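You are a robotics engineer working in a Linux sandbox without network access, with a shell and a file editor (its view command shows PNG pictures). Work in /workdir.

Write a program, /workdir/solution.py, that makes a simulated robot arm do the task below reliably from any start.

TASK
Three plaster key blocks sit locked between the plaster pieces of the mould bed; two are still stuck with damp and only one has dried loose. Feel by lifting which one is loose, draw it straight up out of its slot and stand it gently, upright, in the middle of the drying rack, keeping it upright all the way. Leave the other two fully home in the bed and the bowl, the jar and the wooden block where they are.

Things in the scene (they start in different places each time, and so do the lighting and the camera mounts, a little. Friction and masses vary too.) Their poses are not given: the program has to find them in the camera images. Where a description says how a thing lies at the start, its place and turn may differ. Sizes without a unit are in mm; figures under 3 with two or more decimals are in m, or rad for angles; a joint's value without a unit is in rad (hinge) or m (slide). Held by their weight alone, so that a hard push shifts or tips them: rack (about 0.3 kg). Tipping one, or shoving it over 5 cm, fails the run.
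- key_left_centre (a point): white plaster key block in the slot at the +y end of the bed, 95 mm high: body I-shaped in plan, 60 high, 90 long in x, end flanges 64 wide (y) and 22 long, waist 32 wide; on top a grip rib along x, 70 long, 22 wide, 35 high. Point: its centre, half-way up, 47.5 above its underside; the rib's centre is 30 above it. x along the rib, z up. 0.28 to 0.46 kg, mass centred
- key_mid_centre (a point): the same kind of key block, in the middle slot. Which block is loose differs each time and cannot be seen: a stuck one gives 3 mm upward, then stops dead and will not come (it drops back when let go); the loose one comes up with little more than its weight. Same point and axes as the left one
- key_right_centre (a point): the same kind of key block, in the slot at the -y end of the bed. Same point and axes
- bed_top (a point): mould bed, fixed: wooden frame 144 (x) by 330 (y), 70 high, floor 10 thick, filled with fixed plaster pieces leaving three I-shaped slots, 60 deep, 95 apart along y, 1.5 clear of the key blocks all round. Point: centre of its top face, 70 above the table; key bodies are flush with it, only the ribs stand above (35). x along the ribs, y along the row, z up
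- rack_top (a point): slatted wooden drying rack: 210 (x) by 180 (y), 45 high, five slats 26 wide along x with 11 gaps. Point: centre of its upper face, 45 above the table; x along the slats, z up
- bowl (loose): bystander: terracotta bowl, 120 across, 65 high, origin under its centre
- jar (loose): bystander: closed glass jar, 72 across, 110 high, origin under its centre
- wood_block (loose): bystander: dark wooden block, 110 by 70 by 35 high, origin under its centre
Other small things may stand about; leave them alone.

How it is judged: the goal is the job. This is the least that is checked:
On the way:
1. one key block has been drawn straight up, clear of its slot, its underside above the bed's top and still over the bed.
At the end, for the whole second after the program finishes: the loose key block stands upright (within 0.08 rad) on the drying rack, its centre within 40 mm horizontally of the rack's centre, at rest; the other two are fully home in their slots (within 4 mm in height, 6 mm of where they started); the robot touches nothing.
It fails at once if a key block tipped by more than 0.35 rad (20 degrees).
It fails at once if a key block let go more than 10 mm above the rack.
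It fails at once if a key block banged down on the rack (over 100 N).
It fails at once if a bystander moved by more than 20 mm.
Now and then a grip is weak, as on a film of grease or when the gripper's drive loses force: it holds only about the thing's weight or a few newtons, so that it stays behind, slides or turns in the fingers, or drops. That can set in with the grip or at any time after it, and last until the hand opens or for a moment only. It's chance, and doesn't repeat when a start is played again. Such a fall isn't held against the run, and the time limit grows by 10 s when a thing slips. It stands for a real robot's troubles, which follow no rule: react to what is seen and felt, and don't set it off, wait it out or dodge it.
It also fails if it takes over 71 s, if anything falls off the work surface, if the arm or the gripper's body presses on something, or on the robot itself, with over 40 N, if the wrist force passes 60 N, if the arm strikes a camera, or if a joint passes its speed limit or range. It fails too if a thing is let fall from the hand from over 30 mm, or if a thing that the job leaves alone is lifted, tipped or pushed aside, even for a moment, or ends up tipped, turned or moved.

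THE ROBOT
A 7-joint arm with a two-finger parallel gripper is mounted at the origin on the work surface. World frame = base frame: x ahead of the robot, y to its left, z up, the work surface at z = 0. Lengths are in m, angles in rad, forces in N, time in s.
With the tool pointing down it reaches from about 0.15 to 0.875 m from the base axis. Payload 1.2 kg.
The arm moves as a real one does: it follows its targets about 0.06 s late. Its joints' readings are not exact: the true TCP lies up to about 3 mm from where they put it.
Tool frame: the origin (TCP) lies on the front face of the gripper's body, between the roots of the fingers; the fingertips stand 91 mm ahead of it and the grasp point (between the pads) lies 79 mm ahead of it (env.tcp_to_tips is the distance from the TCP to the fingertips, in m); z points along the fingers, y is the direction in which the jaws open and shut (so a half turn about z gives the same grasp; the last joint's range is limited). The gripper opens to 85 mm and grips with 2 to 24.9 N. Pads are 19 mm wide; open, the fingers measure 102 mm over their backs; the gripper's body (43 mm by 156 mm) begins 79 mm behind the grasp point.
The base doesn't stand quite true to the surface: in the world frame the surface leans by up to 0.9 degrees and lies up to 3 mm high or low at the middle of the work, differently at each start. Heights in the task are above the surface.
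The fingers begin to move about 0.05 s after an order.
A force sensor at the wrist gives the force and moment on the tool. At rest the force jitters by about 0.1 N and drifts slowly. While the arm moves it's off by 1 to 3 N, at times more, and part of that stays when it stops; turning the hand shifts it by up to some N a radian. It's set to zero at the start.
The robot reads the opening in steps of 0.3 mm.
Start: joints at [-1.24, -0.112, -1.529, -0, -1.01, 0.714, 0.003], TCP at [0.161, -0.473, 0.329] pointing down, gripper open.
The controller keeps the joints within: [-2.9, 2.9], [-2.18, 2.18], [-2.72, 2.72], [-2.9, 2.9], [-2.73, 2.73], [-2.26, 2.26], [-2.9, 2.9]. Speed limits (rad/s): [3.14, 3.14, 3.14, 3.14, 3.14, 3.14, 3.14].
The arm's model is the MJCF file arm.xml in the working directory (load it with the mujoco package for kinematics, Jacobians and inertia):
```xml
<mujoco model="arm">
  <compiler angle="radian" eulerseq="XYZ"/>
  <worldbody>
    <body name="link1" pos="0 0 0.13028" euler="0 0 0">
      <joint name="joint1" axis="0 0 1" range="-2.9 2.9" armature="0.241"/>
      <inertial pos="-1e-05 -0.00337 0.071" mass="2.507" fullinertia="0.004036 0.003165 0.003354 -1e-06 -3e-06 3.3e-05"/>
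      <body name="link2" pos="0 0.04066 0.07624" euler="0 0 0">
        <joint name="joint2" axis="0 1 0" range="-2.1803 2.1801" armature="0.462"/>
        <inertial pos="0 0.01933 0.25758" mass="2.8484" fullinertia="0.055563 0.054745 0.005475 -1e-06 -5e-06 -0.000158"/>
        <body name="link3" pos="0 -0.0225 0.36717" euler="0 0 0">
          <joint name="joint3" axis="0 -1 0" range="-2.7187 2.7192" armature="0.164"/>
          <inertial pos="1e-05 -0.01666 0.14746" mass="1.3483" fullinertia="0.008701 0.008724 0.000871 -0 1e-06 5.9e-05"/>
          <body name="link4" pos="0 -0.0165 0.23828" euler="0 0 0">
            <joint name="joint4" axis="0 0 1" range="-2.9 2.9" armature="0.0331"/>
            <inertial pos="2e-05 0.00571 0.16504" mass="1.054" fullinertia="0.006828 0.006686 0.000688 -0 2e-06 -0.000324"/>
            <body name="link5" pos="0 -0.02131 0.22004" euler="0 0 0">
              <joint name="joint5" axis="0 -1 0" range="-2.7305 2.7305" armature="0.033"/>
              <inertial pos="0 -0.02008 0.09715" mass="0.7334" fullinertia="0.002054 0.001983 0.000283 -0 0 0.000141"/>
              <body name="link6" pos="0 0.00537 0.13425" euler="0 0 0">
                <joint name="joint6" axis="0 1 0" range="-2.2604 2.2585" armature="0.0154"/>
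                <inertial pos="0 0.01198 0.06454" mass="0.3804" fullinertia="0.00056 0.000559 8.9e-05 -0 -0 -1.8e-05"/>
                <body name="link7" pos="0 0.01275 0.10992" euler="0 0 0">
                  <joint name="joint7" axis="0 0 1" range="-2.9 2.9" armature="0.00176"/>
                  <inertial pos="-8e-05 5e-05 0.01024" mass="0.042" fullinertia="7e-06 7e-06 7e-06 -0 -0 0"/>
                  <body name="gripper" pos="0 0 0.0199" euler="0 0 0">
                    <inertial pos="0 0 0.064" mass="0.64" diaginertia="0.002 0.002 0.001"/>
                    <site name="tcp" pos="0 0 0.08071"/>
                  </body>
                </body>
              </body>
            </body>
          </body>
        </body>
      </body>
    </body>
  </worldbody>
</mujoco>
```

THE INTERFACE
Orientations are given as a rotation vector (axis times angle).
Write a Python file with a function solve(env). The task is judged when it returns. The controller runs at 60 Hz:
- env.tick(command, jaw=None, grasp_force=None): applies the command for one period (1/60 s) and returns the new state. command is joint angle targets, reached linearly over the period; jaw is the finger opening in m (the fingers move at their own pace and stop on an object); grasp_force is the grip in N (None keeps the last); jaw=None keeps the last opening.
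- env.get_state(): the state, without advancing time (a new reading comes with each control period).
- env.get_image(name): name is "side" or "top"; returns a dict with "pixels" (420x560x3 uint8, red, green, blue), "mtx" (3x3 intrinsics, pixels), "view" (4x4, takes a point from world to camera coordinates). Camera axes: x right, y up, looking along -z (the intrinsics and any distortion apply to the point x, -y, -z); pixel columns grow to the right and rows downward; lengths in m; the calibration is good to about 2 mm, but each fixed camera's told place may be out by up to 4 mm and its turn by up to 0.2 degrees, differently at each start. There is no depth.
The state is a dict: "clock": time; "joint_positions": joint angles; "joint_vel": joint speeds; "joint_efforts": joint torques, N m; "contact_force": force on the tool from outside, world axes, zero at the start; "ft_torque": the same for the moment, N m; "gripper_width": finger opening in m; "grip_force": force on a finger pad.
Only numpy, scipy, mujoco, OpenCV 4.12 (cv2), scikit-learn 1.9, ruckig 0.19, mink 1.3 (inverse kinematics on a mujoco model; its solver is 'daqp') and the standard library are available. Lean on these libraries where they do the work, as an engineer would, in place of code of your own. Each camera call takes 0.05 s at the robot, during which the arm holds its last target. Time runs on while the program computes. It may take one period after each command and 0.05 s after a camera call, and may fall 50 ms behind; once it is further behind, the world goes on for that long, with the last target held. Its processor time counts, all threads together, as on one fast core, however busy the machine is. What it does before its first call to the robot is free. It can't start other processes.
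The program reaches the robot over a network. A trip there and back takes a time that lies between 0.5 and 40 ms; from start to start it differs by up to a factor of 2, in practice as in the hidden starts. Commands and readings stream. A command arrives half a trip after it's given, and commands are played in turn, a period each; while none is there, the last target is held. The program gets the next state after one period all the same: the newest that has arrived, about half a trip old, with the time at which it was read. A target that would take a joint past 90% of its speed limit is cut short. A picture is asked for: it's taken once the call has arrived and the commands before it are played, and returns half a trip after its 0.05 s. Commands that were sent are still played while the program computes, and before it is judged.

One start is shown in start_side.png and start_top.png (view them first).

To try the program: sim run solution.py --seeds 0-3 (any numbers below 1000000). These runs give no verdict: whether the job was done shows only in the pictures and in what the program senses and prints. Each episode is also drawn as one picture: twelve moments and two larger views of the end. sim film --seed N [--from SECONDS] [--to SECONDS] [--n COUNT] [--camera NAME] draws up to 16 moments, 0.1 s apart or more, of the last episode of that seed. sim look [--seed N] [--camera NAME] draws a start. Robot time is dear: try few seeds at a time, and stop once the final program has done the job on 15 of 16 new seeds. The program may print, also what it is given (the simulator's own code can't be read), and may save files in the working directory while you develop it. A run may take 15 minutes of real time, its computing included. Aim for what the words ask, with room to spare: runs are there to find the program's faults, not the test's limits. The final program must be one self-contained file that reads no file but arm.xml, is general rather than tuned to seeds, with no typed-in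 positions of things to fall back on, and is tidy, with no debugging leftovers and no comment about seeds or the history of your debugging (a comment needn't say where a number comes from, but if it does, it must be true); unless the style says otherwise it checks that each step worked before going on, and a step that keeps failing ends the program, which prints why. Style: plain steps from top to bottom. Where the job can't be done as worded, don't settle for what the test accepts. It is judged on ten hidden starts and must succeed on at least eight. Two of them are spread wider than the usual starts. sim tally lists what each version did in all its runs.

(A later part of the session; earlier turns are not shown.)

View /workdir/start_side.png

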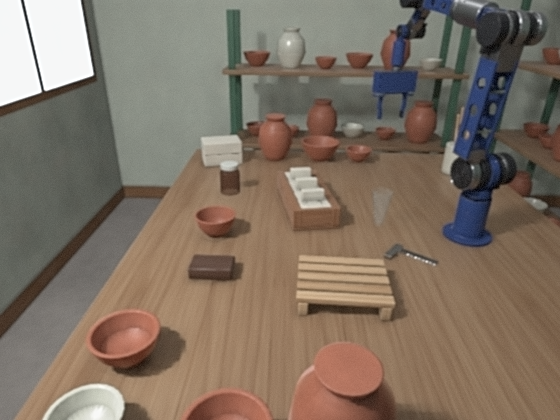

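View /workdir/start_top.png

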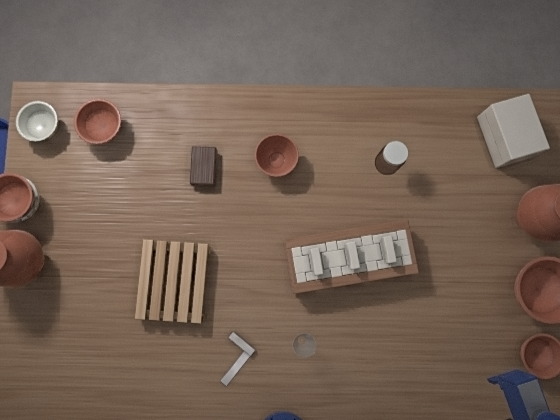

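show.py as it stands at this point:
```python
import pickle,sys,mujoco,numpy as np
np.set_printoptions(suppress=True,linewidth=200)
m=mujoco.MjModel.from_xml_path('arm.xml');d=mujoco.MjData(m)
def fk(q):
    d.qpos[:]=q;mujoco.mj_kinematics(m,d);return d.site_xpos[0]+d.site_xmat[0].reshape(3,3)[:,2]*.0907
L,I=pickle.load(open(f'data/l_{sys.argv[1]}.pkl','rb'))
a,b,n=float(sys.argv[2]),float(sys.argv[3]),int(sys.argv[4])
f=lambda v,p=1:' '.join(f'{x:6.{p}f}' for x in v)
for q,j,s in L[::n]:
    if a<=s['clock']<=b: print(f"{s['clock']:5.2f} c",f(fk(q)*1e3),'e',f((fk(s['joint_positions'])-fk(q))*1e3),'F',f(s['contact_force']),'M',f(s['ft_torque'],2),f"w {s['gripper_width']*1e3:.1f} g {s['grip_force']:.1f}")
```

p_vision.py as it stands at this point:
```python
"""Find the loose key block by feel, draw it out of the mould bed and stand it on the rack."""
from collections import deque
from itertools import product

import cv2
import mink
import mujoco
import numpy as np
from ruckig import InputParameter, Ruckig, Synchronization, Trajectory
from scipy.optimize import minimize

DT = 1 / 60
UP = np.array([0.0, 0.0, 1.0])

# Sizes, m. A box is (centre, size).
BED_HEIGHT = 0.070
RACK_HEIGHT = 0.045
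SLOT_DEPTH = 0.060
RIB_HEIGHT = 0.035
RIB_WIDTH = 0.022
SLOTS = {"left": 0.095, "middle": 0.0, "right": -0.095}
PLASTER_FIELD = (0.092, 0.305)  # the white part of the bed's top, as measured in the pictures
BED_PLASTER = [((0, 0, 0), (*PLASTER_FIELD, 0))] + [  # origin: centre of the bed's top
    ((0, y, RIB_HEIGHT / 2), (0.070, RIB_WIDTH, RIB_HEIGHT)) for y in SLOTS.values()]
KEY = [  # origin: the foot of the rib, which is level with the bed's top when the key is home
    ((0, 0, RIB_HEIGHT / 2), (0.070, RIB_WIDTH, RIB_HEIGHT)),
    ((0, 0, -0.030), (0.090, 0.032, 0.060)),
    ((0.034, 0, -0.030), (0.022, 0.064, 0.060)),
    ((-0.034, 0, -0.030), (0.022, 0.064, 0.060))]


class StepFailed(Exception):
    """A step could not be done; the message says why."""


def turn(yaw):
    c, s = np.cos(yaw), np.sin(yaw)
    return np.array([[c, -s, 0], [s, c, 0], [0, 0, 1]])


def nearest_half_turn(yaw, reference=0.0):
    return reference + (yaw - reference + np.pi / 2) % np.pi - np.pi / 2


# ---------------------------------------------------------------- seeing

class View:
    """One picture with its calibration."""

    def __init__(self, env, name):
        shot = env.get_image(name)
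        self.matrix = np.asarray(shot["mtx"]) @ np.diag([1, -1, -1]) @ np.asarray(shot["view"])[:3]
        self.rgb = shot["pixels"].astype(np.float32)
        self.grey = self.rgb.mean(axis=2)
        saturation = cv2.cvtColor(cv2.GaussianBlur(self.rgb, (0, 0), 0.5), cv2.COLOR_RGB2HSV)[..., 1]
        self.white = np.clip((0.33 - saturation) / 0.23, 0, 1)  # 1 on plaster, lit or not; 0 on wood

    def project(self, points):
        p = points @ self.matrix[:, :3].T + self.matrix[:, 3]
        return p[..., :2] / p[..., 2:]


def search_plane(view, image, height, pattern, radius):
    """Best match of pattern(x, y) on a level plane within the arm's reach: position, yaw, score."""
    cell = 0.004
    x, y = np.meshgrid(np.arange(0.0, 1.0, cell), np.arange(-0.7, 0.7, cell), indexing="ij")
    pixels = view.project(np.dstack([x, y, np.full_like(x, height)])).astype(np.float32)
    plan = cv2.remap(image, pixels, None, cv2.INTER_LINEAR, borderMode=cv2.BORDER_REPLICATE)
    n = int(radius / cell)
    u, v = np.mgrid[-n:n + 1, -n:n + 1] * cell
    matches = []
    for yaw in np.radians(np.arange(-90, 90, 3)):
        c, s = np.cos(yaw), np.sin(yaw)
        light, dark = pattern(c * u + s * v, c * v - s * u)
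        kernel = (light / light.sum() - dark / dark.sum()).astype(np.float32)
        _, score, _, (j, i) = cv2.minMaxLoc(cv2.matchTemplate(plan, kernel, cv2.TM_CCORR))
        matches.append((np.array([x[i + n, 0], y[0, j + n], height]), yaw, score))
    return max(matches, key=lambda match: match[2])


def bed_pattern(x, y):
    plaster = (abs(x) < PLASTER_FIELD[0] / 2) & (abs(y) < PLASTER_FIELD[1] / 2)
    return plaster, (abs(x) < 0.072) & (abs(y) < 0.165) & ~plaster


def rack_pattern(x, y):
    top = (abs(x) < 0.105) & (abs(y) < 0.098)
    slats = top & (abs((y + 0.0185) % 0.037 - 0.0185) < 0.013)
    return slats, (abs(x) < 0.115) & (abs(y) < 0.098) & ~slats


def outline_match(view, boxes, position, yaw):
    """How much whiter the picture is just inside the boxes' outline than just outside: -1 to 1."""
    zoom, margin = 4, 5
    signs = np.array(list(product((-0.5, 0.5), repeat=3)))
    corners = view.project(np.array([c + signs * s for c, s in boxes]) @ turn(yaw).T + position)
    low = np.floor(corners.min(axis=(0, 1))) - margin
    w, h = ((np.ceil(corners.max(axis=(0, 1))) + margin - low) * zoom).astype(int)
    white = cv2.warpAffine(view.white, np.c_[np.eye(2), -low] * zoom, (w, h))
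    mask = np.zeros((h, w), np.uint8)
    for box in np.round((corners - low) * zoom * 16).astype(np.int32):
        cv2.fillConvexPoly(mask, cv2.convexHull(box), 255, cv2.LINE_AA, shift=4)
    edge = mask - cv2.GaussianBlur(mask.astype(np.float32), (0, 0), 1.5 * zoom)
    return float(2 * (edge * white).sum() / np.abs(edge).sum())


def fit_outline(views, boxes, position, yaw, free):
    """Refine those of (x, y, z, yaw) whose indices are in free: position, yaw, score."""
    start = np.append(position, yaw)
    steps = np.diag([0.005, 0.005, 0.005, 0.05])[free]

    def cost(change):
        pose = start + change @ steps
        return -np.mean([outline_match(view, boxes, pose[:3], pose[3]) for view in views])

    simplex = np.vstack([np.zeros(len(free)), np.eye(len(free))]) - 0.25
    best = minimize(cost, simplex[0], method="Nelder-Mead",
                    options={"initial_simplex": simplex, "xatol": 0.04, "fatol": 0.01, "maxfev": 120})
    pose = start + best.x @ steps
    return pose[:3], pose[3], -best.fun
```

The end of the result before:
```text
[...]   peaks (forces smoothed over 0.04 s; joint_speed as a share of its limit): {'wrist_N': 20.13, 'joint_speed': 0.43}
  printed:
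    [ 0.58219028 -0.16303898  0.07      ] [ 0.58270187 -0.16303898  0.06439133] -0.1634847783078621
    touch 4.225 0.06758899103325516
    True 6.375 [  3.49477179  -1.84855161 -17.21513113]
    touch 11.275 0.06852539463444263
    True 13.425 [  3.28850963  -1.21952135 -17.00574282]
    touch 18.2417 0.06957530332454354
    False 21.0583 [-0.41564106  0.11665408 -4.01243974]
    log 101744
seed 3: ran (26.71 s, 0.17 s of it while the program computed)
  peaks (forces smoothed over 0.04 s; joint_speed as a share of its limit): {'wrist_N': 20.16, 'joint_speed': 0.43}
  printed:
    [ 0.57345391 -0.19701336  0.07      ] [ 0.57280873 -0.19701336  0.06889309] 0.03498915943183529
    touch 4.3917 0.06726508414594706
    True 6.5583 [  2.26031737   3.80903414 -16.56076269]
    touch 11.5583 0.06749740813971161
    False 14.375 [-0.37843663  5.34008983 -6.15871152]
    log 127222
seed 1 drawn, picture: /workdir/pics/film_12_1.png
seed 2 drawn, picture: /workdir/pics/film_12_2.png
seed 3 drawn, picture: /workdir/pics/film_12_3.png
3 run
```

```bash
cd /workdir; python show.py 127222 5 8.6 5; echo; python show.py 127222 12.2 17 6; echo;  python show.py 231236 4.8 9.6 8; sim tally
```

```text
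 5.04 c  576.8 -292.0   71.3 e   -2.1    1.1   -3.1 F   -1.3    0.1   -0.4 M   0.01   0.01   0.01 w 53.9 g 0.0
 5.12 c  576.8 -292.0   71.3 e   -1.6    0.8   -2.1 F   -1.1   -0.1   -0.2 M   0.01   0.02   0.01 w 45.9 g 0.0
 5.21 c  576.8 -292.0   71.3 e   -1.2    0.6   -1.3 F   -1.6   -0.1   -0.4 M   0.01   0.02  -0.01 w 35.5 g 0.0
 5.29 c  576.8 -292.0   71.3 e   -1.1    1.1   -0.7 F   -0.6    1.5   -0.6 M   0.22  -0.07   0.02 w 24.8 g 0.5
 5.38 c  576.8 -292.0   71.3 e   -1.3    1.9   -0.7 F   -0.9    1.4   -1.3 M   0.22  -0.08  -0.00 w 21.9 g 24.9
 5.46 c  576.8 -292.0   71.3 e   -1.4    1.9   -0.8 F   -1.2    0.9   -0.6 M   0.15  -0.03  -0.00 w 21.9 g 24.9
 5.54 c  576.8 -292.0   71.3 e   -1.3    1.9   -0.8 F   -1.2    0.6   -1.3 M   0.11  -0.02   0.01 w 21.9 g 24.9
 5.62 c  576.8 -292.0   71.3 e   -1.3    1.9   -0.7 F   -1.2    0.6   -1.4 M   0.10  -0.01   0.03 w 21.9 g 24.9
 5.71 c  576.8 -292.0   71.3 e   -1.3    1.9   -0.7 F   -1.2    0.9   -1.6 M   0.13  -0.03   0.04 w 21.9 g 24.9
 5.79 c  576.8 -292.0   71.3 e   -1.3    1.9   -0.7 F   -1.5    1.2   -1.5 M   0.19   0.02   0.05 w 21.9 g 24.9
 5.88 c  576.8 -292.0   71.3 e   -1.3    1.9   -0.7 F   -1.6    1.6   -1.7 M   0.25   0.06   0.05 w 21.9 g 24.9
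 5.96 c  576.8 -292.0   71.3 e   -1.3    1.9   -0.8 F   -1.9    1.7   -1.7 M   0.31   0.12   0.07 w 21.9 g 24.9
 6.04 c  576.8 -292.0   71.7 e   -1.3    1.9   -1.2 F   -2.2    2.0   -1.8 M   0.36   0.16   0.07 w 21.9 g 24.9
 6.12 c  576.8 -292.0   72.7 e   -1.3    1.9   -2.1 F   -1.8    1.9   -3.9 M   0.39   0.14   0.07 w 21.9 g 24.9
 6.21 c  576.8 -292.0   73.7 e   -1.0    1.9   -2.5 F   -1.9    2.1   -3.9 M   0.48   0.15   0.08 w 21.9 g 24.9
 6.29 c  576.8 -292.0   74.7 e   -0.7    1.9   -2.4 F   -1.9    3.1   -4.2 M   0.58   0.12   0.09 w 21.9 g 24.9
 6.38 c  576.8 -292.0   75.7 e   -0.4    1.9   -2.2 F   -1.4    3.2   -6.6 M   0.56   0.04   0.09 w 21.9 g 24.9
 6.46 c  576.8 -292.0   76.7 e   -0.4    1.9   -3.2 F   -0.8    3.2   -8.6 M   0.57  -0.00   0.10 w 21.9 g 24.9
 6.54 c  576.8 -292.0   77.7 e   -0.4    1.9   -4.2 F   -0.0    3.2  -11.4 M   0.54  -0.18   0.11 w 21.9 g 24.9
 6.62 c  576.8 -292.0   77.9 e   -0.4    1.8   -4.3 F    0.3    3.5  -13.3 M   0.57  -0.22   0.11 w 21.9 g 24.9
 6.71 c  576.8 -292.0   77.9 e   -0.4    1.9   -4.3 F    0.5    3.7  -14.6 M   0.64  -0.24   0.12 w 21.9 g 24.9
 6.79 c  576.8 -292.0   77.9 e   -0.4    1.8   -4.3 F    1.1    3.9  -16.6 M   0.63  -0.36   0.12 w 21.9 g 24.9
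 6.88 c  576.8 -292.0   77.9 e   -0.4    1.9   -4.3 F    1.7    3.9  -18.6 M   0.63  -0.49   0.12 w 21.9 g 24.9
 6.96 c  576.8 -292.0   76.7 e   -0.5    1.8   -3.1 F    2.1    4.1  -19.5 M   0.66  -0.57   0.12 w 21.9 g 24.9
 7.04 c  576.8 -292.0   75.0 e   -0.4    1.8   -1.4 F    2.2    4.2  -19.6 M   0.70  -0.58   0.13 w 21.9 g 24.9
 7.12 c  576.8 -292.0   73.4 e   -0.4    1.8    0.2 F    1.5    4.6  -19.2 M   0.77  -0.46   0.13 w 21.9 g 24.9
 7.21 c  576.8 -292.0   71.7 e   -0.4    1.8    1.9 F    0.9    5.0  -18.5 M   0.83  -0.34   0.12 w 21.9 g 24.9
 7.29 c  576.8 -292.0   71.3 e   -0.4    1.8    2.3 F    0.8    4.8  -19.0 M   0.83  -0.34   0.13 w 21.9 g 24.9
 7.38 c  576.8 -292.0   71.3 e   -0.6    0.7    4.5 F   -1.9    4.3   -4.6 M   0.81   0.11   0.01 w 24.0 g 2.4
 7.46 c  576.8 -292.0   71.3 e    2.3   -4.1    8.2 F   -1.8    1.6   -0.6 M   0.27   0.14   0.03 w 32.8 g 0.7
 7.54 c  576.8 -292.0   71.3 e    3.3   -6.7    9.0 F   -1.1    0.4   -0.3 M   0.04   0.02   0.01 w 43.3 g 0.0
 7.62 c  576.8 -292.0   71.3 e    3.4   -7.9    9.2 F   -1.3    0.1   -0.1 M   0.01   0.03  -0.00 w 52.3 g 0.0
 7.71 c  576.8 -292.0   71.3 e    3.7   -8.5    9.2 F   -1.4    0.1    0.1 M   0.02   0.03   0.00 w 54.5 g 0.0
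 7.79 c  576.8 -292.0   71.3 e    3.5   -8.6    8.6 F   -1.6   -0.2    0.1 M   0.00   0.02  -0.00 w 55.0 g 0.0
 7.88 c  576.8 -292.0   72.4 e    2.7   -8.3    5.5 F   -1.4   -0.3    0.2 M   0.02   0.02   0.00 w 55.0 g 0.0
 7.96 c  576.8 -292.0   80.3 e    1.4   -7.5   -2.9 F   -1.2   -0.2    0.4 M  -0.01  -0.00   0.00 w 55.0 g 0.0
 8.04 c  576.8 -292.0   95.9 e   -4.2   -3.7  -15.2 F   -1.8   -0.0   -1.7 M   0.01   0.03   0.00 w 55.0 g 0.0
 8.12 c  576.8 -292.0  112.6 e   -4.4   -2.4  -16.7 F   -1.3   -0.5    0.4 M   0.02   0.03   0.01 w 55.0 g 0.0
 8.21 c  576.8 -292.0  123.5 e    0.0   -3.5   -8.6 F   -2.3   -0.6    0.0 M  -0.01  -0.01   0.01 w 55.0 g 0.0
 8.29 c  576.8 -292.0  126.2 e    1.1   -2.8   -0.2 F   -1.7    0.3    1.6 M   0.00   0.01  -0.00 w 55.0 g 0.0
 8.38 c  576.8 -291.7  126.3 e    0.4   -1.7    0.8 F   -1.5   -0.3    0.1 M   0.01   0.03   0.00 w 55.0 g 0.0
 8.46 c  576.6 -287.2  126.2 e    0.3   -5.0    1.2 F   -1.5   -0.0   -0.1 M   0.00   0.04  -0.00 w 55.0 g 0.0
 8.54 c  576.1 -273.2  126.0 e   -0.1  -16.9    1.9 F   -0.5   -0.7   -0.1 M  -0.01  -0.03  -0.01 w 55.0 g 0.0

12.29 c  573.5 -197.0   71.5 e   -1.3    0.6   -1.7 F   -1.5    0.2    0.1 M   0.01   0.02   0.00 w 45.9 g 0.0
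12.39 c  573.5 -197.0   71.5 e   -0.9    0.5   -0.9 F   -1.4    0.3   -0.1 M   0.00   0.02   0.00 w 33.4 g 0.0
12.49 c  573.5 -197.0   71.5 e   -1.2    2.1   -0.7 F   -0.9    2.8    3.2 M   0.24  -0.13  -0.00 w 21.9 g 24.9
12.59 c  573.5 -197.0   71.5 e   -1.2    2.0   -0.7 F   -1.3    1.4   -1.4 M   0.19  -0.03  -0.01 w 21.9 g 24.9
12.69 c  573.5 -197.0   71.5 e   -1.2    2.0   -0.6 F   -1.2    1.5   -1.2 M   0.23  -0.04   0.00 w 21.9 g 24.9
12.79 c  573.5 -197.0   71.5 e   -1.2    2.0   -0.7 F   -1.2    1.2   -1.1 M   0.18  -0.03  -0.00 w 21.9 g 24.9
12.89 c  573.5 -197.0   71.5 e   -1.2    2.0   -0.6 F   -1.2    1.2   -1.8 M   0.21  -0.04  -0.01 w 21.9 g 24.9
12.99 c  573.5 -197.0   71.5 e   -1.2    2.0   -0.6 F   -1.2    1.3   -2.0 M   0.20  -0.04  -0.00 w 21.9 g 24.9
13.09 c  573.5 -197.0   71.5 e   -1.2    2.0   -0.6 F   -1.2    1.3   -2.1 M   0.21  -0.04   0.00 w 21.9 g 24.9
13.19 c  573.5 -197.0   71.7 e   -1.2    2.0   -0.9 F   -1.2    1.2   -2.5 M   0.20  -0.03   0.00 w 21.9 g 24.9
13.29 c  573.5 -197.0   72.9 e   -1.2    2.0   -2.0 F   -1.2    1.1   -4.7 M   0.20  -0.03  -0.00 w 21.9 g 24.9
13.39 c  573.5 -197.0   74.1 e   -1.5    2.0   -2.6 F   -1.2    1.0   -5.0 M   0.19  -0.01   0.03 w 21.9 g 24.9
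13.49 c  573.5 -197.0   75.3 e   -2.1    2.0   -2.0 F   -1.1    1.3   -5.0 M   0.21   0.02   0.04 w 21.9 g 24.9
13.59 c  573.5 -197.0   76.5 e   -1.8    2.0   -1.8 F   -1.6    1.4   -5.8 M   0.33   0.08   0.07 w 21.9 g 24.9
13.69 c  573.5 -197.0   77.7 e   -1.4    2.0   -1.6 F   -1.9    2.0   -5.2 M   0.42   0.10   0.07 w 21.9 g 24.9
13.79 c  573.5 -197.0   78.9 e   -1.1    2.0   -1.5 F   -1.9    2.1   -4.9 M   0.51   0.12   0.09 w 21.9 g 24.9
13.89 c  573.5 -197.0   80.1 e   -0.8    2.0   -1.4 F   -1.9    2.5   -5.6 M   0.59   0.13   0.10 w 21.9 g 24.9
13.99 c  573.5 -197.0   81.3 e   -0.6    2.0   -1.3 F   -1.9    3.3   -5.6 M   0.70   0.12   0.13 w 21.9 g 24.9
14.09 c  573.5 -197.0   82.5 e   -0.5    1.9   -1.3 F   -2.1    3.9   -5.9 M   0.81   0.12   0.15 w 21.9 g 24.9
14.19 c  573.5 -197.0   83.7 e   -0.5    1.9   -1.3 F   -1.6    4.3   -6.2 M   0.92   0.11   0.17 w 21.9 g 24.9
14.29 c  573.5 -197.0   84.9 e   -0.4    1.9   -1.2 F   -1.4    4.9   -6.4 M   1.03   0.13   0.19 w 21.9 g 24.9
14.39 c  573.5 -197.0   85.5 e   -0.4    1.9   -0.6 F   -1.7    5.2   -6.1 M   1.14   0.14   0.20 w 21.9 g 24.9
14.49 c  573.5 -197.0   85.5 e   -0.4    1.9   -0.3 F   -1.5    5.3   -6.2 M   1.17   0.14   0.21 w 21.9 g 24.9
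14.59 c  573.5 -197.0   85.5 e   -0.4    1.9   -0.4 F   -1.6    5.4   -6.2 M   1.17   0.14   0.21 w 21.9 g 24.9
14.69 c  573.5 -197.0   85.5 e   -0.4    1.9   -0.4 F   -1.7    5.3   -6.2 M   1.17   0.13   0.21 w 21.9 g 24.9
14.79 c  573.5 -197.0   88.1 e   -0.4    1.9   -2.8 F   -1.4    5.2   -6.9 M   1.13   0.07   0.21 w 21.9 g 24.9
14.89 c  573.5 -197.0   93.1 e   -0.6    1.8   -3.9 F   -1.8    4.9   -6.1 M   1.15   0.12   0.18 w 21.9 g 24.9
14.99 c  573.5 -197.0   98.1 e   -0.5    1.8   -3.6 F   -1.6    5.1   -6.9 M   1.20   0.12   0.17 w 21.9 g 24.9
15.09 c  573.5 -197.0  103.1 e   -0.6    1.8   -3.6 F   -1.7    4.7   -6.6 M   1.20   0.12   0.17 w 21.9 g 24.9
15.19 c  573.5 -197.0  108.1 e   -0.5    1.7   -3.5 F   -1.1    5.3   -6.4 M   1.26   0.12   0.20 w 21.9 g 24.9
15.29 c  573.5 -197.0  113.1 e   -0.5    1.6   -3.4 F   -2.1    4.8   -6.4 M   1.28   0.11   0.21 w 21.9 g 24.9
15.39 c  573.5 -197.0  118.1 e   -0.4    1.6   -3.3 F   -0.9    5.7   -6.7 M   1.28   0.11   0.22 w 21.9 g 25.0
15.49 c  573.5 -197.0  123.1 e   -0.3    1.6   -3.2 F   -1.2    5.1   -6.2 M   1.29   0.10   0.21 w 21.9 g 25.0
15.59 c  573.5 -197.0  128.1 e   -0.3    1.5   -3.2 F   -1.5    5.2   -6.8 M   1.33   0.11   0.22 w 21.9 g 25.0
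15.69 c  573.5 -197.0  133.1 e   -0.4    1.4   -3.1 F   -0.9    5.0   -6.5 M   1.33   0.12   0.20 w 21.9 g 25.0
15.79 c  573.5 -197.0  138.1 e    2.7   -5.9   -1.3 F   -0.1   -0.6   -6.0 M  -0.14  -0.09  -0.01 w 21.9 g 24.9
15.89 c  573.5 -197.0  143.1 e    0.8  -10.7    0.1 F   -1.4   -1.0   -4.5 M  -0.10   0.06   0.00 w 21.9 g 24.9
15.99 c  573.5 -197.0  147.2 e   -2.5   -6.1   -0.7 F   -2.0   -0.7   -5.2 M  -0.03   0.20   0.01 w 21.9 g 24.9
16.09 c  573.5 -197.0  147.6 e    1.5   -2.5    1.3 F   -2.1    0.3   -4.6 M   0.06   0.02   0.01 w 21.9 g 24.9
16.19 c  573.5 -197.0  152.2 e    1.4    0.7   -3.2 F   -1.2   -0.2   -5.1 M   0.04   0.02   0.00 w 21.9 g 24.9
16.29 c  573.5 -197.0  167.6 e   -2.0    1.5  -11.7 F   -1.9   -0.2   -5.2 M   0.02   0.05   0.01 w 21.9 g 24.9
16.39 c  573.5 -197.0  184.5 e   -0.5    1.3   -9.9 F   -2.6   -0.5   -3.8 M   0.01   0.04  -0.00 w 21.9 g 24.9
16.49 c  573.5 -197.0  192.1 e    3.7   -0.5   -0.0 F   -0.6   -0.6   -3.1 M  -0.07  -0.11  -0.00 w 21.9 g 24.9
16.59 c  573.5 -197.0  192.5 e    2.0    0.3    3.2 F   -1.4    0.6   -4.0 M   0.04   0.01  -0.00 w 21.9 g 24.9
16.69 c  573.5 -197.0  192.5 e   -0.4    1.0    3.2 F   -2.3   -0.1   -3.8 M   0.01   0.11   0.00 w 21.9 g 24.9
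16.79 c  573.5 -197.0  192.5 e    1.3    0.4    3.3 F   -1.4    0.3   -3.6 M  -0.00   0.04  -0.01 w 21.9 g 24.9
16.89 c  573.5 -197.0  192.5 e    1.0    0.3    3.1 F   -1.8    0.5   -4.4 M   0.01   0.04   0.00 w 21.9 g 24.9
16.99 c  573.5 -197.0  192.5 e    0.2    0.3    2.5 F   -1.5    0.2   -4.3 M   0.02   0.04   0.00 w 21.9 g 24.9

 4.86 c  454.5  -97.6   75.7 e   -0.6    0.3   -0.8 F    1.2    5.1    0.1 M   0.04  -0.01  -0.08 w 47.8 g 0.0
 4.99 c  454.5  -97.6   75.7 e   -0.0   -0.6   -0.2 F    0.6    3.8   -0.4 M  -0.09   0.01  -0.08 w 31.2 g 0.4
 5.12 c  454.5  -97.6   75.7 e    0.8   -4.3   -0.1 F    2.0    1.9   -1.9 M  -0.50  -0.17  -0.05 w 21.9 g 24.9
 5.26 c  454.5  -97.6   75.7 e    0.8   -4.3   -0.1 F    1.9    1.9   -1.9 M  -0.55  -0.15  -0.06 w 21.9 g 24.9
 5.39 c  454.5  -97.6   75.7 e    0.8   -4.2   -0.1 F    1.9    1.9   -1.8 M  -0.53  -0.15  -0.05 w 21.9 g 24.9
 5.53 c  454.5  -97.6   75.7 e    0.8   -4.3   -0.1 F    2.0    1.8   -1.8 M  -0.54  -0.16  -0.05 w 21.9 g 24.9
 5.66 c  454.5  -97.6   75.7 e    0.8   -4.3   -0.1 F    1.9    1.9   -2.2 M  -0.53  -0.17  -0.05 w 21.9 g 24.9
 5.79 c  454.5  -97.6   76.2 e    0.8   -4.3   -0.5 F    1.9    1.8   -2.6 M  -0.54  -0.16  -0.05 w 21.9 g 24.9
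 5.92 c  454.5  -97.6   77.8 e    0.7   -4.2   -1.7 F    2.0    0.5   -5.9 M  -0.91  -0.27  -0.01 w 21.9 g 24.9
 6.06 c  454.5  -97.6   79.4 e    0.4   -4.3   -1.6 F    2.2   -0.9   -5.5 M  -1.10  -0.26   0.04 w 21.9 g 24.9
 6.19 c  454.5  -97.6   81.0 e    0.3   -4.3   -1.6 F    2.0   -0.4   -5.8 M  -1.11  -0.26   0.05 w 21.9 g 24.9
 6.33 c  454.5  -97.6   82.6 e    0.3   -4.3   -1.6 F    1.8   -0.6   -6.0 M  -1.10  -0.25   0.05 w 21.9 g 24.9
 6.46 c  454.5  -97.6   84.2 e    0.2   -4.3   -1.6 F    1.9   -0.6   -5.9 M  -1.12  -0.25   0.05 w 21.9 g 24.9
 6.59 c  454.5  -97.6   85.8 e    0.2   -4.3   -1.6 F    2.0   -0.6   -5.9 M  -1.12  -0.25   0.05 w 21.9 g 24.9
 6.72 c  454.5  -97.6   87.4 e    0.2   -4.3   -1.7 F    1.9   -0.9   -5.5 M  -1.12  -0.25   0.04 w 21.9 g 24.9
 6.86 c  454.5  -97.6   89.0 e    0.2   -4.3   -1.7 F    2.1   -0.1   -5.9 M  -1.12  -0.24   0.05 w 21.9 g 24.9
 6.99 c  454.5  -97.6   89.7 e    0.2   -4.3   -0.9 F    2.0   -0.4   -5.6 M  -1.11  -0.23   0.06 w 21.9 g 24.9
 7.12 c  454.5  -97.6   89.7 e    0.2   -4.3   -0.9 F    2.1   -0.4   -5.4 M  -1.12  -0.23   0.05 w 21.9 g 24.9
 7.26 c  454.5  -97.6   89.7 e    0.2   -4.3   -0.9 F    2.1   -0.5   -5.5 M  -1.11  -0.24   0.05 w 21.9 g 24.9
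 7.39 c  454.5  -97.6   93.2 e    0.1   -4.3   -3.7 F    2.2   -1.0   -6.5 M  -1.15  -0.31   0.06 w 21.9 g 24.9
 7.53 c  454.5  -97.6   99.8 e   -0.0   -4.2   -4.1 F    1.5   -0.8   -6.0 M  -1.17  -0.24   0.04 w 21.9 g 24.9
 7.66 c  454.5  -97.6  106.5 e    0.0   -4.2   -3.9 F    1.5   -0.8   -5.5 M  -1.14  -0.26   0.05 w 21.9 g 24.9
 7.79 c  454.5  -97.6  113.2 e   -0.0   -4.2   -4.0 F    1.4   -0.7   -5.1 M  -1.16  -0.26   0.04 w 21.9 g 24.9
 7.92 c  454.5  -97.6  119.8 e   -0.0   -4.1   -4.0 F    1.7   -0.7   -5.4 M  -1.22  -0.27   0.08 w 21.9 g 24.9
 8.06 c  454.5  -97.6  126.5 e   -0.0   -4.1   -3.9 F    1.3    0.7   -5.7 M  -1.22  -0.27   0.07 w 21.9 g 24.9
 8.19 c  454.5  -97.6  133.2 e   -0.1   -4.0   -3.9 F    1.8    0.3   -6.6 M  -1.22  -0.26   0.06 w 21.9 g 24.9
 8.32 c  454.5  -97.6  139.8 e   -0.1   -3.8   -3.8 F    1.8   -0.3   -5.1 M  -0.78  -0.17  -0.07 w 21.9 g 24.9
 8.46 c  454.5  -97.6  146.5 e   -3.3    6.9   -4.3 F    0.6    7.7   -4.7 M   0.43   0.09  -0.04 w 21.9 g 24.9
 8.59 c  454.5  -97.6  151.6 e    1.4    1.8   -1.6 F    1.6    5.2   -4.0 M   0.01  -0.13  -0.09 w 21.9 g 24.9
 8.72 c  454.5  -97.6  152.9 e   -1.2    0.2   -0.8 F    1.0    4.2   -4.6 M  -0.06   0.01  -0.08 w 21.9 g 24.9
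 8.86 c  454.5  -97.6  168.8 e   -2.2    1.8  -10.7 F    0.9    4.1   -5.3 M   0.03   0.00  -0.08 w 21.9 g 24.9
 8.99 c  454.5  -97.6  190.9 e    0.1    1.6   -8.3 F    0.9    4.3   -3.8 M   0.04  -0.01  -0.09 w 21.9 g 24.9
 9.12 c  454.5  -97.6  196.7 e    2.6    0.7    1.9 F    0.9    5.0   -2.4 M   0.05  -0.01  -0.09 w 21.9 g 24.9
 9.26 c  454.5  -97.6  196.7 e    0.1    0.6    2.1 F    1.0    5.1   -3.2 M   0.05   0.05  -0.09 w 21.9 g 24.9
 9.39 c  454.5  -97.6  196.7 e    0.4   -0.1    2.0 F    0.9    4.9   -4.5 M   0.03  -0.02  -0.08 w 21.9 g 24.9
 9.53 c  454.5  -97.6  196.7 e    0.8   -0.7    1.9 F    0.9    4.9   -4.4 M   0.04  -0.01  -0.09 w 21.9 g 24.9
version 1, cap.py: 8 runs, on seeds 0-7; peak wrist force 0 N, highest fall 0 mm, largest shift of a thing to be left alone 0 mm
version 2, dev.py: 4 runs, on seeds 0-3; peak wrist force 20 N, highest fall 0 mm, largest shift of a thing to be left alone 0 mm
The program as it stands hasn't run.
```

```bash
cd /workdir; python - <<'E'
v=open('p_vision.py').read(); a=open('p_arm.py').read()
i=v.index('# Sizes, m.'); j=v.index('class StepFailed')
v=v[:i]+'''# The things, in m. A key's place is that of the foot of its rib, flush with the bed when it is home.
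BED_HEIGHT = 0.070
RACK_HEIGHT = 0.045
BODY_HEIGHT = 0.060
RIB_HEIGHT = 0.035
RIB_WIDTH = 0.022
SLOTS = {"right": -0.095, "middle": 0.0, "left": 0.095}  # along the bed's y
PLASTER_FIELD = (0.092, 0.305)  # the white part of the bed's top, as measured in the pictures

# The handling, in m and N.
JAW_OPEN = 0.058
GRIP = 24.9
GRIP_DEPTH = 0.030  # fingertips below the top of the rib
HOVER = 0.020  # fingertips above the top of the rib
TEST_LIFT = 0.014  # well past the 3 mm that a stuck key gives
CHECK_LIFT = 0.048  # the key shows above its neighbours but is still guided by its slot
PULL_LIMITS = (9.5, 15.0)  # a key weighs 4.5 N at most; the firmer pull is used if none came
CARRY_HEIGHT = 0.135  # the key's underside: clear of the other ribs and of the jar
ON_CENTRE = 0.020
TRIES = 4


'''+v[j:]
v+='''
def key_boxes(y=0.0, z=0.0, body=BODY_HEIGHT):
    """(centre, size) boxes of a key with its rib's foot at (0, y, z) and this much body showing."""
    return [((0, y, z + RIB_HEIGHT / 2), (0.070, RIB_WIDTH, RIB_HEIGHT)),
            ((0, y, z - body / 2), (0.090, 0.032, body)),
            ((0.034, y, z - body / 2), (0.022, 0.064, body)),
            ((-0.034, y, z - body / 2), (0.022, 0.064, body))]


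def bed_boxes(raised=None, rise=0.0):
    """Boxes of the plaster that shows, about the centre of the bed's top; one key may be raised."""
    boxes = [((0, 0, 0), (*PLASTER_FIELD, 0))]
    for name, y in SLOTS.items():
        boxes += key_boxes(y, rise, rise) if name == raised else key_boxes(y)[:1]
    return boxes


class Scene:
    """Where the bed, the rack and the keys are."""

    def __init__(self, env):
        self.env = env
        self.first_top, side = View(env, "top"), View(env, "side")
        top = self.first_top
        bed, yaw, score = search_plane(top, top.white, BED_HEIGHT, bed_pattern, 0.18)
        if score < 0.45:
            raise StepFailed("the mould bed is not to be seen")
        bed, self.bed_yaw, _ = fit_outline([top], bed_boxes(), bed, yaw, [0, 1, 3])
        # The side camera looks along y, so it gives a second, independent reading of x.
        self.bed_from_side, _, _ = fit_outline([side], bed_boxes(), bed, self.bed_yaw, [0, 2])
        self.bed = np.array([(bed[0] + self.bed_from_side[0]) / 2, bed[1], BED_HEIGHT])
        self.rack, self.rack_yaw, score = search_plane(top, np.log(top.grey + 5), RACK_HEIGHT, rack_pattern, 0.152)
        if score < 0.3:
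            raise StepFailed("the drying rack is not to be seen")

    def slot(self, name):
        return self.bed + turn(self.bed_yaw) @ [0, SLOTS[name], 0]

    def key_rise(self, name):
        """How far this key is seen to stand out of its slot."""
        side = View(self.env, "side")
        return max(np.arange(0, BODY_HEIGHT + 0.001, 0.003), key=lambda rise: outline_match(
            side, bed_boxes(name, rise), self.bed_from_side, self.bed_yaw))

    def find_key(self, name):
        """Place and yaw of this key, upright on the rack, on the table or at its slot."""
        top, side = View(self.env, "top"), View(self.env, "side")
        new_white = np.clip(top.white - self.first_top.white, 0, 1)
        fits = []
        for support in (RACK_HEIGHT, 0.0):
            place, yaw, score = search_plane(top, new_white, support + BODY_HEIGHT, key_pattern, 0.08)
            if score > 0.3:
                fits.append(fit_outline([top, side], key_boxes(), place, yaw, [0, 1, 2, 3]))
        if fits:
            place, yaw, score = max(fits, key=lambda fit: fit[2])
            print("DBG fits", fits)
            if score > 0.35:
                return place, yaw
        else:
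            flanges = np.array(list(product((-0.034, 0.034), (-0.02, 0, 0.02), [0])))
            u, v = top.project(flanges @ turn(self.bed_yaw).T + self.slot(name)).round().astype(int).T
            if top.white[v, u].mean() > 0.8:
                return self.slot(name) + self.key_rise(name) * UP, self.bed_yaw
        raise StepFailed("the key is not to be seen standing upright anywhere")

'''
v=v.replace('''def outline_match''','''def key_pattern(x, y):
    plaster = (abs(x) < 0.045) & (abs(y) < np.where(abs(x) > 0.023, 0.032, 0.016))
    return plaster, (abs(x) < 0.060) & (abs(y) < 0.047) & ~plaster


def outline_match''')
a+='''    def move_to_height(self, z, **options):
        return self.move([*self.target[:2], z], **options)

    def travel(self, goal, yaw, height):
        """Go to goal with the fingertips at least this high on the way."""
        if self.target[2] < height:
            self.move_to_height(height)
        self.move([*goal[:2], max(goal[2], height)], yaw)

    def lower_until(self, force, lowest):
        """Go down slowly until the upward force reading reaches this value and stays near it."""
        while self.move_to_height(lowest, speed=0.018, until=lambda: self.force[2] > force):
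            self.target[2] = self.tips[2]  # a target left beyond the contact winds the servos up
            if self.rest(0.2)[2] > force - 2.5:
                return True
        return False

    def open(self):
        self.tick(jaw=JAW_OPEN, grip=GRIP)
        for _ in range(round(2.0 / DT)):
            self.tick()
            if abs(self.state["gripper_width"] - JAW_OPEN) < 0.004:
                return
        raise StepFailed("the fingers do not open")

    def holds_rib(self):
        return abs(self.state["gripper_width"] - RIB_WIDTH) < 0.004

    def grip_is_firm(self):
        return self.holds_rib() and self.state["grip_force"] > GRIP / 2


# ---------------------------------------------------------------- the steps

def grip_key(arm, place, yaw):
    """Grip the rib of the key at this place. Returns the empty hand's vertical force reading."""
    rib_top = place + RIB_HEIGHT * UP
    yaw = nearest_half_turn(yaw, np.arctan2(place[1], place[0]))
    for _ in range(TRIES):
        # Touch the top of the rib with shut fingers, for its true height.
        arm.tick(jaw=0.0, grip=GRIP)
        arm.move(rib_top + HOVER * UP, yaw, speed=0.25, acceleration=1.0)
        if not arm.lower_until(arm.rest(0.3)[2] + 4.0, rib_top[2] - 0.018):
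            raise StepFailed("no rib was felt where the key was seen")
        height = arm.tips[2]
        print("DBG touch", arm.state["clock"], round((height - rib_top[2]) * 1e3, 1))
        arm.move_to_height(height + 0.008)

        # Straddle it.
        arm.open()
        empty = arm.force[2]
        if arm.move_to_height(height - GRIP_DEPTH, speed=0.05, acceleration=0.3,
                              until=lambda: arm.force[2] > empty + 8.0):
            arm.move_to_height(height + HOVER)
            continue
        empty = arm.rest(0.4)[2]

        # Close, letting the rib draw the hand sideways onto its centre.
        across = turn(yaw)[:, 1]
        arm.tick(jaw=0.0, grip=GRIP)
        for _ in range(round(0.6 / DT)):
            arm.target = arm.target + across * (across @ (arm.tips - arm.target))
            arm.tick()
        print("DBG grip", arm.state["clock"], ((arm.tips - rib_top) @ turn(yaw) * 1e3).round(1), arm.state["grip_force"])
        if arm.grip_is_firm():
            return empty
        let_go(arm)
    raise StepFailed("the fingers get no firm grip on the key's rib")


def let_go(arm):
    arm.open()
    arm.move(arm.target + (GRIP_DEPTH + HOVER) * UP, speed=0.15, acceleration=0.8)


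def comes_loose(arm, scene, name, pull_limit):
    """Lift this key. If it comes, keep it held, part way out; if it is stuck, leave it home."""
    for _ in range(TRIES):
        empty = grip_key(arm, scene.slot(name), scene.bed_yaw)
        home = arm.tips[2]

        def resists():
            return empty - arm.force[2] > pull_limit

        def must_stop():
            return resists() or not arm.grip_is_firm()

        stopped = (arm.move_to_height(home + TEST_LIFT, speed=0.014, until=must_stop)
                   or arm.move_to_height(home + CHECK_LIFT, speed=0.06, acceleration=0.4, until=must_stop))
        stuck = stopped and resists()
        print("DBG lift", name, arm.state["clock"], stopped, stuck, round((arm.tips[2] - home) * 1e3, 1), round(empty - arm.force[2], 1), arm.state["gripper_width"], arm.state["grip_force"])
        if not stopped:
            rise = scene.key_rise(name); print("DBG rise", rise)
            if rise > CHECK_LIFT - 0.010:
                return True

        if arm.holds_rib():
            arm.lower_until(empty, home - 0.012)
        let_go(arm)
        if stuck:
            return False
        print(f"The grip slipped on the {name} key; gripping it again.")
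    raise StepFailed(f"the grip keeps slipping on the {name} key")


def carry_to_rack(arm, scene):
    """Draw the held key straight up and stand it on the rack. Returns False if it is lost on the way."""
    def lost():
        return not arm.holds_rib()

    hang = BODY_HEIGHT + RIB_HEIGHT - GRIP_DEPTH  # from the fingertips down to the key's underside
    before = arm.force[2]

    def jammed():
        return before - arm.force[2] > PULL_LIMITS[-1]

    if arm.move_to_height(CARRY_HEIGHT + hang, speed=0.12, acceleration=0.5, until=lambda: lost() or jammed()):
        if lost():
            return False
        arm.lower_until(before + 6.0, hang - 0.015)
        return False

    arm.move([*scene.rack[:2], arm.target[2]], nearest_half_turn(scene.rack_yaw, arm.yaw),
             speed=0.3, acceleration=0.8)
    if lost():
        return False

    # The slow descent starts high enough for a key that has slid down in the fingers.
    standing = RACK_HEIGHT + hang
    arm.move_to_height(standing + GRIP_DEPTH + 0.008, speed=0.15, acceleration=0.6)
    hanging = arm.rest(0.25)[2]
    if lost():
        return False
    if not arm.lower_until(hanging + 6.0, standing - 0.020) and not lost():
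        raise StepFailed("the rack was not felt under the key")
    print("DBG down", arm.state["clock"], round((arm.tips[2] - standing) * 1e3, 1), round(arm.force[2] - hanging, 1))
    return not lost()


def do_job(env):
    # 1. Find the bed and the rack. From where it starts the arm hides neither.
    arm = Arm(env)
    aside, aside_yaw = arm.target.copy(), arm.yaw
    scene = Scene(env)
    clear_height = BED_HEIGHT + BODY_HEIGHT + RIB_HEIGHT + HOVER

    # 2. Lift the keys in turn until one comes.
    arm.travel(scene.slot("right"), nearest_half_turn(scene.bed_yaw), clear_height)
    for pull_limit, name in product(PULL_LIMITS, SLOTS):
        if comes_loose(arm, scene, name, pull_limit):
            print(f"The {name} key is loose.")
            break
        print(f"The {name} key is stuck.")
    else:
        raise StepFailed("none of the three keys comes loose")

    for tries_left in reversed(range(TRIES)):
        # 3. Draw it out and stand it on the rack.
        if not carry_to_rack(arm, scene):
            print("The key slipped or caught on the way; looking for it.")
        let_go(arm)

        # 4. Move aside and look where it stands.
        arm.travel(aside, aside_yaw, clear_height)
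        arm.rest(0.2)
        place, yaw = scene.find_key(name)
        off_centre = np.linalg.norm((place - scene.rack)[:2])
        if off_centre < ON_CENTRE:
            print(f"Done: the key stands on the rack, {off_centre * 1000:.0f} mm from its centre.")
            return

        # 5. If that is not the middle of the rack, pick it up again.
        if tries_left:
            arm.travel(place, nearest_half_turn(yaw), clear_height)
            grip_key(arm, place, yaw)
    raise StepFailed("the key keeps missing the middle of the rack")


def solve(env):
    cv2.setNumThreads(1)
    try:
        do_job(env)
    except StepFailed as why:
        print(f"Stopped: {why}.")
'''
open('solution.py','w').write(v+a)
E
cat solution.py p_log.py > dev.py; sim run dev.py --seeds 1-6
```

```text
seed 1: ran (21.25 s, 0.44 s of it while the program computed)
  peaks (forces smoothed over 0.04 s; joint_speed as a share of its limit): {'wrist_N': 5.7, 'joint_speed': 0.51}
  printed:
    DBG touch 4.2417 1.7
    DBG grip 7.1417 [  0.3  -4.7 -28.6] 24.836736917495728
    DBG lift right 9.0583 False False 48.4 4.2 0.021894 24.84129935503006
    DBG rise 0.048
    The right key is loose.
    DBG down 15.65 1.7 7.7
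    DBG fits [(array([0.42373622, 0.38424805, 0.10880514]), np.float64(0.05679546901192863), np.float64(0.31884168088436127)), (array([0.42220951, 0.39669484, 0.06963523]), np.float64(0.03522435064172415), np.float64(0.238644789904356))]
    Stopped: the key is not to be seen standing upright anywhere.
    log 231236
seed 2: ran (37.79 s, 0.53 s of it while the program computed)
  peaks (forces smoothed over 0.04 s; joint_speed as a share of its limit): {'wrist_N': 13.65, 'joint_speed': 0.48}
  printed:
    DBG touch 4.25 -2.7
    DBG grip 7.15 [  0.1  -0.1 -32.9] 24.835151731967926
    DBG lift right 7.7833 True True 3.0 9.8 0.021894 24.82777029275894
    The right key is stuck.
    DBG touch 12.5833 -1.7
    DBG grip 15.4833 [  0.   -0.2 -31.9] 24.83130633831024
    DBG lift middle 16.1167 True True 3.0 10.0 0.021894 24.825316071510315
    The middle key is stuck.
    DBG touch 20.85 -0.7
    DBG grip 23.75 [  0.1  -0.1 -30.9] 24.825989305973053
    DBG lift left 25.6667 False False 48.7 3.3 0.021894 24.805299639701843
    DBG rise 0.051000000000000004
    The left key is loose.
    DBG down 32.1 3.5 7.6
    DBG fits [(array([0.49383668, 0.37593812, 0.1056378 ]), np.float64(0.20321045858568715), np.float64(0.4340989887714386)), (array([0.49669171, 0.3850243 , 0.07503735]), np.float64(0.20961417210926112), np.float64(0.24210639111697674))]
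    Done: the key stands on the rack, 2 mm from its centre.
    log 101744
seed 3: ran (37.88 s, 0.38 s of it while the program computed)
  peaks (forces smoothed over 0.04 s; joint_speed as a share of its limit): {'wrist_N': 15.04, 'joint_speed': 0.47}
  printed:
    DBG touch 4.3917 -2.8
    DBG grip 7.2917 [ -0.6   2.1 -33.3] 24.896387457847595
    DBG lift right 8.8417 True False 33.1 4.1 0.016287 0.0
    The grip slipped on the right key; gripping it again.
    DBG touch 12.4917 -2.8
    DBG grip 15.3917 [ -0.3   2.  -33.2] 24.83038902282715
    DBG lift right 16.025 True True 3.1 9.9 0.021894 24.830327332019806
    The right key is stuck.
    DBG touch 20.7917 -2.6
    DBG grip 23.6917 [ -0.4   2.1 -32.9] 24.899155497550964
    DBG lift middle 25.5917 False False 48.7 4.1 0.021894 24.890382885932922
    DBG rise 0.051000000000000004
    The middle key is loose.
    DBG down 32.4667 -2.1 8.0
    DBG fits [(array([0.48654537, 0.2973154 , 0.10470195]), np.float64(0.10609006998856498), np.float64(0.3966367244720459)), (array([0.49138656, 0.30858357, 0.05452173]), np.float64(0.10241441614122304), np.float64(0.22854573652148247))]
    Done: the key stands on the rack, 4 mm from its centre.
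    log 127222
seed 4: ran (41.87 s, 0.43 s of it while the program computed)
  peaks (forces smoothed over 0.04 s; joint_speed as a share of its limit): {'wrist_N': 13.27, 'joint_speed': 0.5}
  printed:
    DBG touch 3.9667 3.9
    DBG grip 6.8667 [  0.2   2.1 -26.3] 12.969848960638046
    DBG lift right 6.8833 True False -0.1 -1.1 0.021894 11.676257103681564
    The grip slipped on the right key; gripping it again.
    DBG touch 9.9333 3.9
    DBG grip 12.8333 [ -0.1   1.9 -26.3] 24.848419725894928
    DBG lift right 13.4667 True True 3.0 9.5 0.021894 24.84282284975052
    The right key is stuck.
    DBG touch 17.9 3.5
    DBG grip 20.8 [  0.2   2.8 -26.6] 24.876438975334167
    DBG lift middle 21.45 True True 2.9 10.0 0.021894 24.876833260059357
    The middle key is stuck.
    DBG touch 25.9667 3.1
    DBG grip 28.8667 [  0.1   2.8 -27.1] 24.882447123527527
    DBG lift left 30.7833 False False 48.7 2.5 0.021894 24.87418234348297
    DBG rise 0.048
    The left key is loose.
    DBG down 36.525 3.6 7.9
    DBG fits [(array([0.41185872, 0.2547484 , 0.10640484]), np.float64(0.23120488272157022), np.float64(0.3809642046689987)), (array([0.41125813, 0.26357276, 0.06285561]), np.float64(0.2415489842551213), np.float64(0.23940755240619183))]
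    Done: the key stands on the rack, 1 mm from its centre.
    log 100254
seed 5: ran (28.52 s, 0.4 s of it while the program computed)
  peaks (forces smoothed over 0.04 s; joint_speed as a share of its limit): {'wrist_N': 13.76, 'joint_speed': 0.45}
  printed:
    DBG touch 4.2583 -2.4
    DBG grip 7.1583 [  0.    0.1 -32.5] 24.792679846286774
    DBG lift right 7.7417 True True 3.0 9.9 0.021894 24.789001643657684
    The right key is stuck.
    DBG touch 12.3917 -1.2
    DBG grip 15.2917 [  0.    0.  -31.3] 24.79183852672577
    DBG lift middle 17.2083 False False 48.5 3.5 0.021894 24.757687747478485
    DBG rise 0.048
    The middle key is loose.
    DBG down 23.1833 3.0 8.2
    DBG fits [(array([0.53758652, 0.26787648, 0.10912823]), np.float64(-0.022385028937061752), np.float64(0.4060365855693817)), (array([0.54163263, 0.27659822, 0.06348932]), np.float64(0.01930726443943874), np.float64(0.23355597630143166))]
    Done: the key stands on the rack, 2 mm from its centre.
    log 98069
seed 6: ran (26.83 s, 0.44 s of it while the program computed)
  peaks (forces smoothed over 0.04 s; joint_speed as a share of its limit): {'wrist_N': 6.44, 'joint_speed': 0.46}
  printed:
    DBG touch 3.9333 3.6
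    DBG grip 6.8333 [  0.1   1.2 -26.7] 9.119067192077637
    DBG touch 9.6833 3.6
    DBG grip 12.5833 [  0.2   1.3 -26.6] 24.894293546676636
    DBG lift right 14.5 False False 48.4 3.0 0.021894 24.89380180835724
    DBG rise 0.048
    The right key is loose.
    DBG down 21.1583 4.3 7.5
    DBG fits [(array([0.55737472, 0.40031924, 0.10759398]), np.float64(-0.07061213913794195), np.float64(0.3418061286211014)), (array([0.55953627, 0.41410993, 0.06737902]), np.float64(-0.059605429374145806), np.float64(0.2198541909456253))]
    Stopped: the key is not to be seen standing upright anywhere.
    log 105866
seed 1 drawn, picture: /workdir/pics/film_18_1.png
seed 2 drawn, picture: /workdir/pics/film_18_2.png
seed 3 drawn, picture: /workdir/pics/film_18_3.png
seed 4 drawn, picture: /workdir/pics/film_18_4.png
seed 5 drawn, picture: /workdir/pics/film_18_5.png
seed 6 drawn, picture: /workdir/pics/film_18_6.png
6 run
```

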